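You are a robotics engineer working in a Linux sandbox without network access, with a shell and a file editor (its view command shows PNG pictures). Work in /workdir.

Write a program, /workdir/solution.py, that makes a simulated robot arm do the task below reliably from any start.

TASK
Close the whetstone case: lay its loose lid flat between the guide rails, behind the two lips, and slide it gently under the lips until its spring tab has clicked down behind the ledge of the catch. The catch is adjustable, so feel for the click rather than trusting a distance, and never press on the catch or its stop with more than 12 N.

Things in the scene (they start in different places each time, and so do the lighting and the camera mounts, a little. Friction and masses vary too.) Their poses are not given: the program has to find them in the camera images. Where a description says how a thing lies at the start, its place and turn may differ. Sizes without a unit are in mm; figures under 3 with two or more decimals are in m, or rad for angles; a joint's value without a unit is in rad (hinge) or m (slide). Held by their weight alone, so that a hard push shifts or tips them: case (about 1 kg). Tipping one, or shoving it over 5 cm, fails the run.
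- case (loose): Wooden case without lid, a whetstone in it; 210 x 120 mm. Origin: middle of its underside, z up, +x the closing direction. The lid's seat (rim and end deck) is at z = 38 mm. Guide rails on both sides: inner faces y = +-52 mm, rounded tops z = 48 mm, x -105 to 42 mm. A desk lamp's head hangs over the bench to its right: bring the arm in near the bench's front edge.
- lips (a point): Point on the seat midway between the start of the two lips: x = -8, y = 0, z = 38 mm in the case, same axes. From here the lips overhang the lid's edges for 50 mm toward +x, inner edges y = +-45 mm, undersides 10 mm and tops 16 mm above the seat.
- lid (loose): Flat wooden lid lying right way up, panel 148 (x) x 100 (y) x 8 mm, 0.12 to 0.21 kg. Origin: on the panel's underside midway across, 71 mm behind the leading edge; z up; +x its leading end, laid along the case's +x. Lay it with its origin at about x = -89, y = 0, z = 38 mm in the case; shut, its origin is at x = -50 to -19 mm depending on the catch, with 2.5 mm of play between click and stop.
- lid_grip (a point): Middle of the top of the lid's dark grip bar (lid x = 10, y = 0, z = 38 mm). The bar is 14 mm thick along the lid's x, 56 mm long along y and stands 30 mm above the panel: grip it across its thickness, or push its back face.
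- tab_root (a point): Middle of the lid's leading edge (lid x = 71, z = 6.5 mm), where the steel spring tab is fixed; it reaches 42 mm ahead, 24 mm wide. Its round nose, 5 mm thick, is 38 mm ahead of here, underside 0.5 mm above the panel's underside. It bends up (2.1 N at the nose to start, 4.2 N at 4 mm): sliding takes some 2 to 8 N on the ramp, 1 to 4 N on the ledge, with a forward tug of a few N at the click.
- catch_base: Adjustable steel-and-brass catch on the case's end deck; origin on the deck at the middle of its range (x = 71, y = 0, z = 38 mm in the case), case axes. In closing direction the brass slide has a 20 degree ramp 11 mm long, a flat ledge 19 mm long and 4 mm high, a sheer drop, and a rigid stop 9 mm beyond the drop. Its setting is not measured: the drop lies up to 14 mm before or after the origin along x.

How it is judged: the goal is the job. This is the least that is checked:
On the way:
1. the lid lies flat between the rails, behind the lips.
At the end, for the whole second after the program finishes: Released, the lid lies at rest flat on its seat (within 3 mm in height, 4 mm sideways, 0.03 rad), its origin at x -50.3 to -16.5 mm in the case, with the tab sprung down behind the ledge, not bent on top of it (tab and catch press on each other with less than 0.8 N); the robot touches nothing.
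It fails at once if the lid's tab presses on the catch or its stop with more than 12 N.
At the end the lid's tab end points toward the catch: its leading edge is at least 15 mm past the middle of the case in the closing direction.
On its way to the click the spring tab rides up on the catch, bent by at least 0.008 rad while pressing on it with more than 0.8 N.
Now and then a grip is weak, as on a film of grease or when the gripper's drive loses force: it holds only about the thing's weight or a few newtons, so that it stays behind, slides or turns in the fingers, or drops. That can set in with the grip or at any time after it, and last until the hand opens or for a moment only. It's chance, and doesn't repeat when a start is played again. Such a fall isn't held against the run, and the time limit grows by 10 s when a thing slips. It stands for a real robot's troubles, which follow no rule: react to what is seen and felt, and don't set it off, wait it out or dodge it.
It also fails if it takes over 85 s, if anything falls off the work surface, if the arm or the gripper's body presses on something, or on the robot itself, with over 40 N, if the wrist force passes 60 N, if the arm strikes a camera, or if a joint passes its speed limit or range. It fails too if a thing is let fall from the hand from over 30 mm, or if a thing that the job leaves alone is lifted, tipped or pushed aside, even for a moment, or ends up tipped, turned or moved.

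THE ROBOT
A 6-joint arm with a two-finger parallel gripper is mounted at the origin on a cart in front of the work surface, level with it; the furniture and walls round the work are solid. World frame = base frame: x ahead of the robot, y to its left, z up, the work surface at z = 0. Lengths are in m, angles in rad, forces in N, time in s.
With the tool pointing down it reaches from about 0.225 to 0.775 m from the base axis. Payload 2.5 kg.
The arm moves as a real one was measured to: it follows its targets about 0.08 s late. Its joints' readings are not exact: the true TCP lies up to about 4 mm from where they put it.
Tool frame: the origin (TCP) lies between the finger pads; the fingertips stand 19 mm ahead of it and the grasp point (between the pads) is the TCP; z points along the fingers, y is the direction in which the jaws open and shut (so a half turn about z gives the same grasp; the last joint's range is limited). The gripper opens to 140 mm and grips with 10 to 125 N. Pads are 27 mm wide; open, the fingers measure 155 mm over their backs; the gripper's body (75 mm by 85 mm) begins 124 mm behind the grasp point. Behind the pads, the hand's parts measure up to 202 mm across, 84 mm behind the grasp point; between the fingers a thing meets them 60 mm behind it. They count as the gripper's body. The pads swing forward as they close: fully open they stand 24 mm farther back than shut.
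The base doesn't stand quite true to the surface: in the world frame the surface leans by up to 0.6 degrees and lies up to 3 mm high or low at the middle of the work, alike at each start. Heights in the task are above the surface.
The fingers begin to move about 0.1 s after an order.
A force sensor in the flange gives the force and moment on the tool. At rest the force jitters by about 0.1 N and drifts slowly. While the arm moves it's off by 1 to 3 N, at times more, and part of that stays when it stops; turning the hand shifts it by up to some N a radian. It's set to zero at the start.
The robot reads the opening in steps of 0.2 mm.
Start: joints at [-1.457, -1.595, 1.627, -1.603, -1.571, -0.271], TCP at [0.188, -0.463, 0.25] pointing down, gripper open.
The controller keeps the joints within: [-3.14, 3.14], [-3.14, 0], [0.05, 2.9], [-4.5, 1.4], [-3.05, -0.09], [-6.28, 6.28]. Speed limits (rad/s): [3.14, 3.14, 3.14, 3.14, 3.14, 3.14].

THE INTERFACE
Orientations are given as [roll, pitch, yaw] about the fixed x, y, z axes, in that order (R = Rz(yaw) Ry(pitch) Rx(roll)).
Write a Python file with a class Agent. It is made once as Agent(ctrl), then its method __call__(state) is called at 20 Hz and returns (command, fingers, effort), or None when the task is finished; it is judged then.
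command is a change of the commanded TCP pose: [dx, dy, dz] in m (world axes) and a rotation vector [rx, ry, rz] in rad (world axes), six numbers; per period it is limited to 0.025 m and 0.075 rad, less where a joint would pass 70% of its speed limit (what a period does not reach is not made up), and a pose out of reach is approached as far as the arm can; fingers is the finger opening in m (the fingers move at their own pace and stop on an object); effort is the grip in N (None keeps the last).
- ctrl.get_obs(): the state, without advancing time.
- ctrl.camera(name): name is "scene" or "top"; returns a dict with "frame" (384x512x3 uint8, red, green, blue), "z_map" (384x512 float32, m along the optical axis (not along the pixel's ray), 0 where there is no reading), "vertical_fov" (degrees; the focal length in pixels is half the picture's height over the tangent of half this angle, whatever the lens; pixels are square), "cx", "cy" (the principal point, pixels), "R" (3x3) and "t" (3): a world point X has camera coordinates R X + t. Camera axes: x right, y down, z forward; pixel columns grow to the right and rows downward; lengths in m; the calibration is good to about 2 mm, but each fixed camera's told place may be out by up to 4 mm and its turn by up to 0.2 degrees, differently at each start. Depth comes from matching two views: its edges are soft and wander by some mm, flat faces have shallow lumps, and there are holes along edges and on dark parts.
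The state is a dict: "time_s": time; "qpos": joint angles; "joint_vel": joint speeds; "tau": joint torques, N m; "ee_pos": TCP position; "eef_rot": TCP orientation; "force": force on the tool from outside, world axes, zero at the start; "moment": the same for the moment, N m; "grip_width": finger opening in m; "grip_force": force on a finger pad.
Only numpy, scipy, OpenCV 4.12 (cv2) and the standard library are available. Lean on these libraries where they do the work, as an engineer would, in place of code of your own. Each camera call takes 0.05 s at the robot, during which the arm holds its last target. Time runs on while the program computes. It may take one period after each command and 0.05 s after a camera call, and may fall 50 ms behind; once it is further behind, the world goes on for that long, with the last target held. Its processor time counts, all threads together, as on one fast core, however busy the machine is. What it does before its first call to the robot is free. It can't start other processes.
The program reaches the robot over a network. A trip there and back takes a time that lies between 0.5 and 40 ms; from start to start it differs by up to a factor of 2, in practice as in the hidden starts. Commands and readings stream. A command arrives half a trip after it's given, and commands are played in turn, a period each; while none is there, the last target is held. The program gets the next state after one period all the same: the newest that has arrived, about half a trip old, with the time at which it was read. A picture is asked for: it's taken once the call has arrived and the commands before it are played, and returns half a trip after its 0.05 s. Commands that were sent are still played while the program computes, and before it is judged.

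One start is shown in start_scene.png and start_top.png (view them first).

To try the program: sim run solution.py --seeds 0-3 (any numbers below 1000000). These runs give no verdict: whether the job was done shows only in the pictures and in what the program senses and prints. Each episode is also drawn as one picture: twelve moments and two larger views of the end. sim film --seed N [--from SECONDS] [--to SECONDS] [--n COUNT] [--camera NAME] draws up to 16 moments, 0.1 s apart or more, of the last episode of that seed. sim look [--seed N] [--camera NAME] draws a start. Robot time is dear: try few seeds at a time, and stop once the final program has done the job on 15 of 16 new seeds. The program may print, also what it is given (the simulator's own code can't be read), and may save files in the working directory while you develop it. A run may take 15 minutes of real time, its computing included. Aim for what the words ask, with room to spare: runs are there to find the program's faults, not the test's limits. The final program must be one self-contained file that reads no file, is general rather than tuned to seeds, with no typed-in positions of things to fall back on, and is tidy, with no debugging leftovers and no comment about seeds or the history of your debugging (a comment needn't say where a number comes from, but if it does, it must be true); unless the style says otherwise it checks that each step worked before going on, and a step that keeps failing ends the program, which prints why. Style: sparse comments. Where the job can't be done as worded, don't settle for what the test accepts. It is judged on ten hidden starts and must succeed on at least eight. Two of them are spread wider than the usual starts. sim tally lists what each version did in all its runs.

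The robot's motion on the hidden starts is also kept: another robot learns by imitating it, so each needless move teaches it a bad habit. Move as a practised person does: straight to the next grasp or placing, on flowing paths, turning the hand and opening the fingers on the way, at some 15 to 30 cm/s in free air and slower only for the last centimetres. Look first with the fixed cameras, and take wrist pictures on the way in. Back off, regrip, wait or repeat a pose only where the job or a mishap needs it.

View /workdir/start_scene.png

View /workdir/start_top.png

```bash
cd /workdir; ls -la; sim --help; which python python3; python3 -c "import cv2,scipy,numpy;print(cv2.__version__,scipy.__version__,numpy.__version__)"; nproc; python3 -c "import matplotlib"
```

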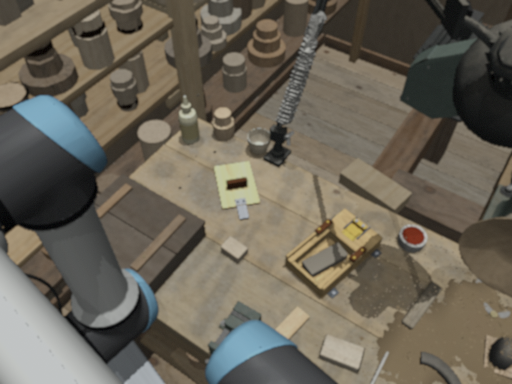

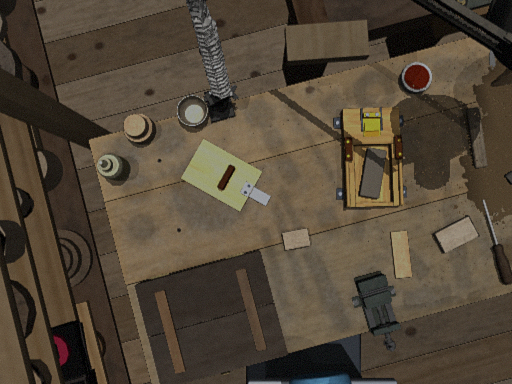

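```text
total 624
drwxr-xr-x  3 agent agent   4096 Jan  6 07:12 .
drwxr-xr-x 23 root  root    4096 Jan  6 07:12 ..
drwxr-xr-x  2 agent agent   4096 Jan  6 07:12 pics
-rw-r--r--  1 agent agent 266666 Jan  1  1970 start_scene.png
-rw-r--r--  1 agent agent 356208 Jan  1  1970 start_top.png
usage: sim [-h] {run,look,film,tally} ...

positional arguments:
  {run,look,film,tally}

options:
  -h, --help            show this help message and exit
/bin/python
/bin/python3
4.12.0 1.16.1 2.3.5
4
Traceback (most recent call last):
  File "<string>", line 1, in <module>
    import matplotlib
ModuleNotFoundError: No module named 'matplotlib'
```

```bash
cd /workdir; for c in run look film tally; do sim $c --help; done; ls pics
cat > grab.py <<'E'
import numpy as np, pickle, time, os, glob
class Agent:
    def __init__(s, ctrl):
        s.c=ctrl
        d={'obs':ctrl.get_obs(),'top':[ctrl.camera('top') for _ in range(3)],'scene':[ctrl.camera('scene') for _ in range(2)]}
        print(d['obs'])
        n=len(glob.glob('data/g*.pkl'))
        pickle.dump(d,open('data/g%d_%d.pkl'%(n,int(d['top'][0]['frame'].sum())%10000),'wb'))
    def __call__(s,st): return None
E
mkdir -p data; sim run grab.py --seeds 0-0; ls data pics
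```

```text
usage: sim run [-h] [--seeds SEEDS] [--film] program

positional arguments:
  program

options:
  -h, --help     show this help message and exit
  --seeds SEEDS
  --film
usage: sim look [-h] [--seed SEED] [--camera CAMERA]

options:
  -h, --help       show this help message and exit
  --seed SEED
  --camera CAMERA
usage: sim film [-h] [--seed SEED] [--from START] [--to STOP] [--n N]
                [--camera CAMERA]

options:
  -h, --help       show this help message and exit
  --seed SEED
  --from START
  --to STOP
  --n N
  --camera CAMERA
usage: sim tally [-h] [program]

positional arguments:
  program

options:
  -h, --help  show this help message and exit
seed 0: ran (1.75 s)
  peaks (forces smoothed over 0.04 s; joint_speed as a share of its limit): {'wrist_N': 0.03, 'joint_speed': 0.0}
  printed:
    {'time_s': 0.0, 'qpos': array([-1.457304, -1.5945  ,  1.6272  , -1.6035  , -1.5708  , -0.271308]), 'joint_vel': array([ 0.00105027, -0.00048878, -0.00290561, -0.0003824 , -0.00223569,
           -0.00013438]), 'tau': array([-1.54471224e-01, -2.25821320e+01, -2.37044853e+01, -2.69977486e+00,
           -1.41791320e-02,  2.12973846e-02]), 'ee_pos': array([ 0.18769081, -0.46344424,  0.25019886]), 'eef_rot': array([ 3.14158813e+00, -2.55445470e-06, -1.18599600e+00]), 'force': array([0., 0., 0.]), 'moment': array([-4.76335004e-05, -6.70218568e-04,  4.05422182e-04]), 'grip_force': 0.0, 'grip_width': 0.14007}
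1 run
data:
g0_7425.pkl

pics:
```

```bash
cd /workdir; sed -i '/print(d/d' grab.py; sim run grab.py --seeds 1-11 | grep seed; ls -tr data pics
cat > v.py <<'E'
import pickle,glob,cv2,numpy as np
fs=sorted(glob.glob('data/g*.pkl'),key=lambda f:int(f.split('/g')[1].split('_')[0]))
ims=[]
for f in fs:
    d=pickle.load(open(f,'rb')); ims.append(d['top'][0]['frame'][...,::-1])
    for n in('top','scene'):
        c=d[n][0]; print(n,c['vertical_fov'],c['cx'],c['cy'],(-c['R'].T@c['t']).round(3),c['R'][2].round(3),c['R'][0].round(3))
cv2.imwrite('m.png',np.vstack([np.hstack(ims[i:i+3]) for i in range(0,12,3)]))
E
python3 v.py
```

View /workdir/m.png

```text
seed 1: ran (1.73 s)
seed 2: ran (1.75 s)
seed 3: ran (1.68 s)
seed 4: ran (1.7 s)
seed 5: ran (1.67 s)
seed 6: ran (1.75 s)
seed 7: ran (1.7 s)
seed 8: ran (1.72 s)
seed 9: ran (1.75 s)
seed 10: ran (1.71 s)
seed 11: ran (1.75 s)
pics:

data:
g0_7425.pkl
g1_6822.pkl
g2_2325.pkl
g3_4683.pkl
g4_5324.pkl
g5_9820.pkl
g6_85.pkl
g7_3046.pkl
g8_2215.pkl
g9_8334.pkl
g10_9093.pkl
g11_2858.pkl
top 33.49318706723216 259.5315848510301 186.3009492109093 [0.5   0.15  1.369] [ 0.065 -0.    -0.998] [ 0.004 -1.     0.001]
scene 42.48419705435441 255.01940671114016 193.21280285128992 [ 0.059 -0.48   1.016] [ 0.403  0.485 -0.776] [ 0.757 -0.653 -0.015]
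top 33.49318706723216 259.5315848510301 186.3009492109093 [0.487 0.132 1.393] [ 0.061  0.003 -0.998] [-0.029 -1.    -0.005]
scene 42.48419705435441 255.01940671114016 193.21280285128992 [ 0.055 -0.482  1.027] [ 0.409  0.479 -0.776] [ 0.768 -0.641  0.009]
top 33.49318706723216 259.5315848510301 186.3009492109093 [0.502 0.131 1.389] [ 0.048  0.005 -0.999] [-0.013 -1.    -0.005]
scene 42.48419705435441 255.01940671114016 193.21280285128992 [ 0.064 -0.471  1.031] [ 0.404  0.492 -0.771] [ 0.791 -0.612  0.024]
top 33.49318706723216 259.5315848510301 186.3009492109093 [0.502 0.139 1.367] [ 0.04  -0.007 -0.999] [-0.019 -1.     0.006]
scene 42.48419705435441 255.01940671114016 193.21280285128992 [ 0.075 -0.463  1.021] [ 0.415  0.484 -0.77 ] [ 0.762 -0.648  0.004]
top 33.49318706723216 259.5315848510301 186.3009492109093 [0.504 0.137 1.364] [ 0.067 -0.008 -0.998] [-0.032 -0.999  0.006]
scene 42.48419705435441 255.01940671114016 193.21280285128992 [ 0.071 -0.46   1.041] [ 0.405  0.466 -0.787] [ 0.762 -0.647  0.009]
top 33.49318706723216 259.5315848510301 186.3009492109093 [0.486 0.118 1.393] [ 0.059  0.006 -0.998] [ 0.023 -1.    -0.005]
scene 42.48419705435441 255.01940671114016 193.21280285128992 [ 0.076 -0.454  1.042] [ 0.409  0.477 -0.778] [ 0.754 -0.657 -0.006]
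top 33.49318706723216 259.5315848510301 186.3009492109093 [0.478 0.138 1.393] [ 0.072 -0.003 -0.997] [-0.019 -1.     0.001]
scene 42.48419705435441 255.01940671114016 193.21280285128992 [ 0.065 -0.454  1.018] [ 0.429  0.485 -0.762] [ 0.747 -0.665 -0.003]
top 33.49318706723216 259.5315848510301 186.3009492109093 [0.504 0.149 1.363] [ 0.044 -0.026 -0.999] [-0.017 -1.     0.026]
scene 42.48419705435441 255.01940671114016 193.21280285128992 [ 0.046 -0.475  1.014] [ 0.436  0.482 -0.76 ] [ 0.738 -0.674 -0.004]
top 33.49318706723216 259.5315848510301 186.3009492109093 [0.477 0.145 1.383] [ 0.076 -0.013 -0.997] [-0.028 -1.     0.011]
scene 42.48419705435441 255.01940671114016 193.21280285128992 [ 0.043 -0.462  1.037] [ 0.438  0.47  -0.766] [ 0.748 -0.664  0.02 ]
top 33.49318706723216 259.5315848510301 186.3009492109093 [0.49  0.135 1.396] [ 0.058 -0.014 -0.998] [-0.029 -0.999  0.013]
scene 42.48419705435441 255.01940671114016 193.21280285128992 [ 0.046 -0.461  1.015] [ 0.432  0.474 -0.768] [ 0.759 -0.651  0.025]
top 33.49318706723216 259.5315848510301 186.3009492109093 [0.474 0.132 1.389] [ 0.075  0.015 -0.997] [ 0.011 -1.    -0.014]
scene 42.48419705435441 255.01940671114016 193.21280285128992 [ 0.057 -0.449  1.018] [ 0.416  0.469 -0.779] [ 0.751 -0.66   0.003]
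top 33.49318706723216 259.5315848510301 186.3009492109093 [0.48  0.136 1.363] [ 0.083  0.002 -0.997] [ 0.01  -1.    -0.001]
scene 42.48419705435441 255.01940671114016 193.21280285128992 [ 0.047 -0.457  1.038] [ 0.41   0.48  -0.775] [ 0.774 -0.632  0.018]
```

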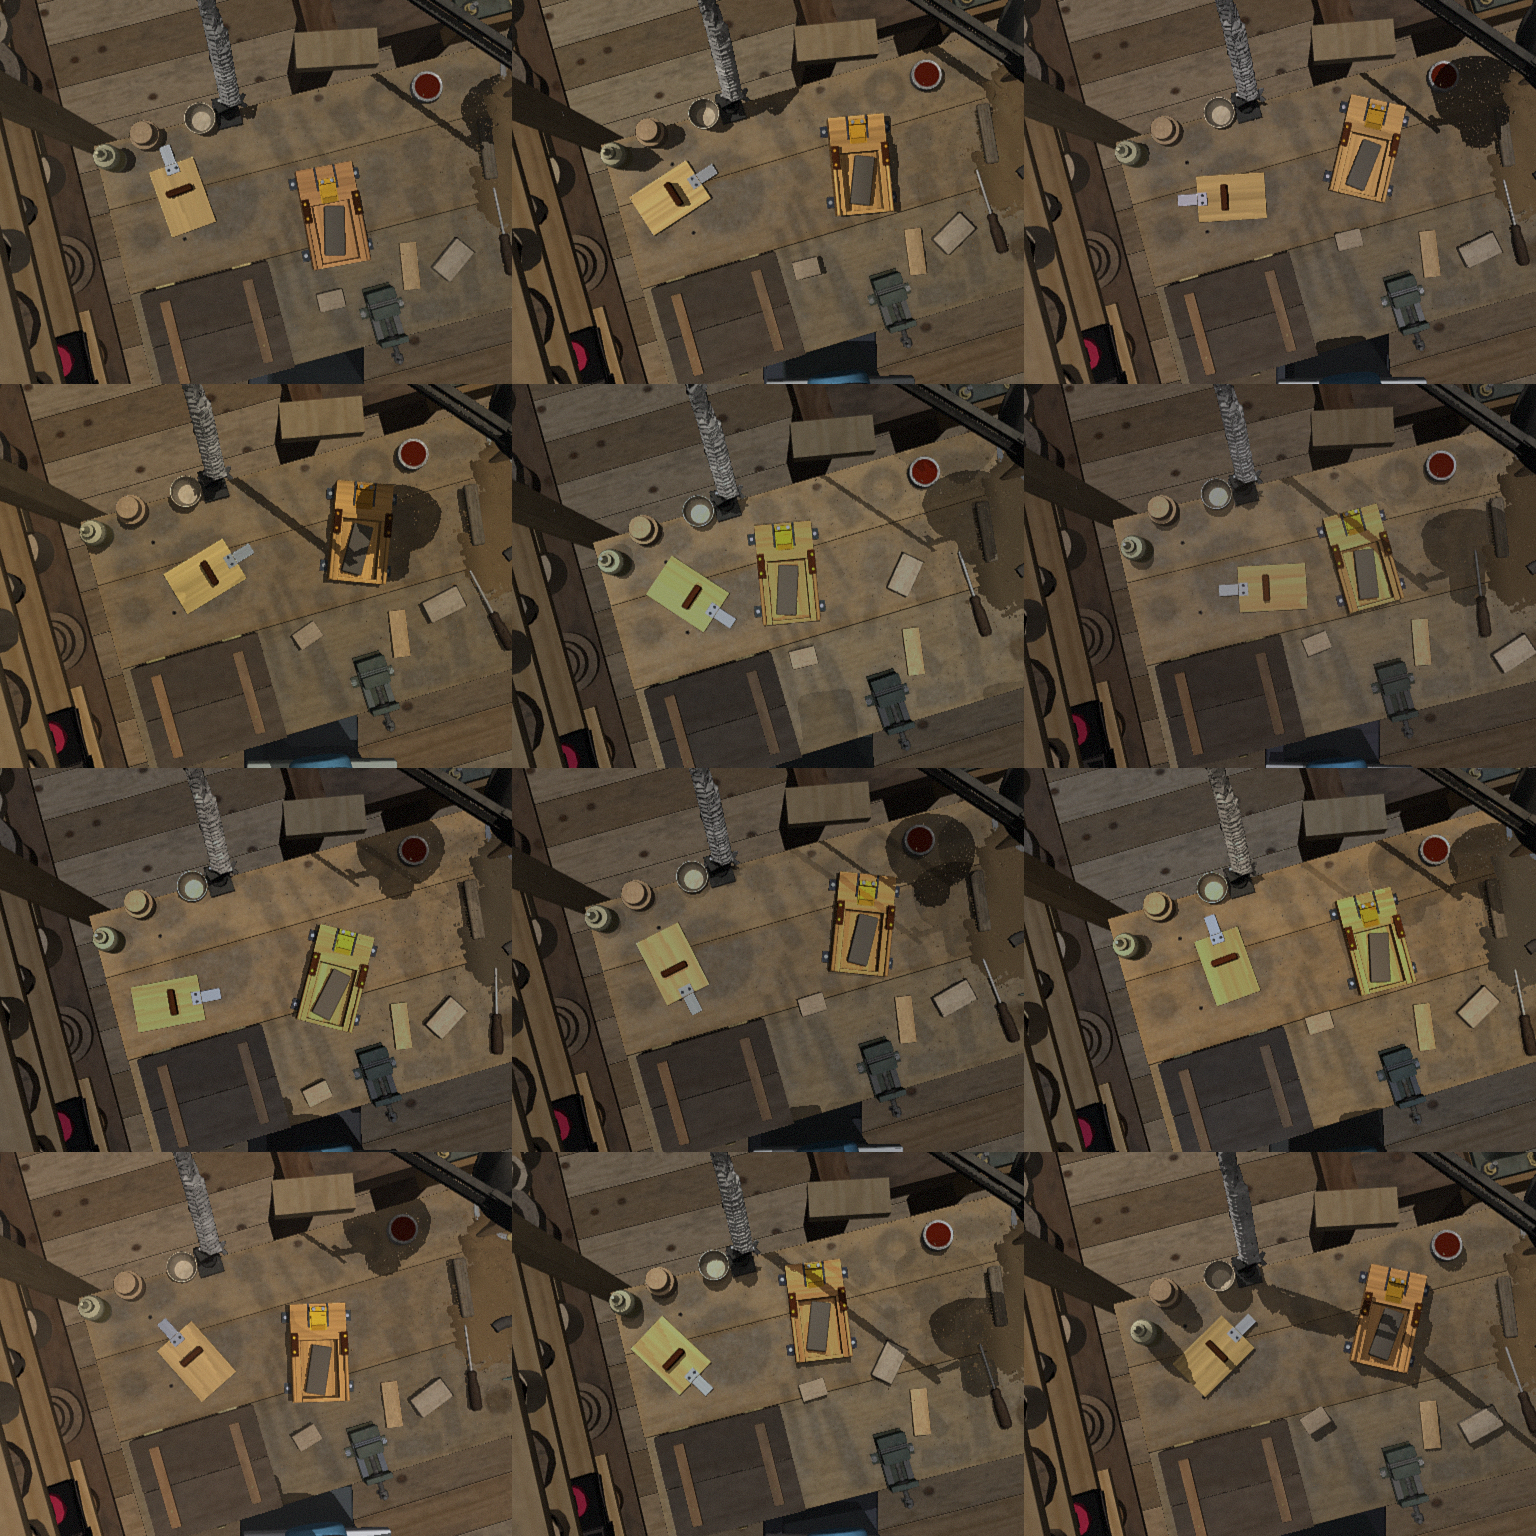

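```bash
cd /workdir; cat > u.py <<'E'
import pickle,glob,cv2,numpy as np
fs=sorted(glob.glob('data/g*.pkl'),key=lambda f:int(f.split('/g')[1].split('_')[0]))
def load(i): return pickle.load(open(fs[i],'rb'))
def cloud(c):
    f=192/np.tan(np.radians(c['vertical_fov'])/2)
    v,u=np.mgrid[:384,:512]; z=c['z_map']
    P=np.stack([(u-c['cx'])/f*z,(v-c['cy'])/f*z,z],-1)
    return (P-c['t'])@c['R'], z>0
def hm(P,ok,lo=-.01,hi=.07):
    im=cv2.applyColorMap((np.clip((P[...,2]-lo)/(hi-lo),0,1)*255).astype(np.uint8),cv2.COLORMAP_TURBO); im[~ok]=0; return im
E
cat > v.py <<'E'
from u import *
d=load(0)
c=d['top'][0]; P,ok=cloud(c)
P2,ok2=cloud(d['top'][1]); m=ok&ok2
print(np.std((P-P2)[m][:,2]),np.median(np.abs((P-P2)[m][:,2])),np.std(c['frame'].astype(float)-d['top'][1]['frame']))
z=lambda a:cv2.resize(a[130:280,130:390],None,fx=5,fy=5,interpolation=cv2.INTER_CUBIC)
cv2.imwrite('m.png',np.vstack([z(c['frame'][...,::-1]),z(hm(P,ok))]))
c=d['scene'][0]; Ps,oks=cloud(c)
z=lambda a:cv2.resize(a[140:330,170:390],None,fx=3.5,fy=3.5,interpolation=cv2.INTER_CUBIC)
cv2.imwrite('m2.png',np.vstack([np.hstack([z(c['frame'][...,::-1]),z(hm(Ps,oks))]),cv2.resize(np.hstack([hm(P,ok,-.05,.6),hm(Ps,oks,-.05,.8)]),(1540,577))]))
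E
python3 v.py
```

View /workdir/m.png

View /workdir/m2.png

```text
0.00736334319146087 0.0033674782918119155 4.094797870242041
```

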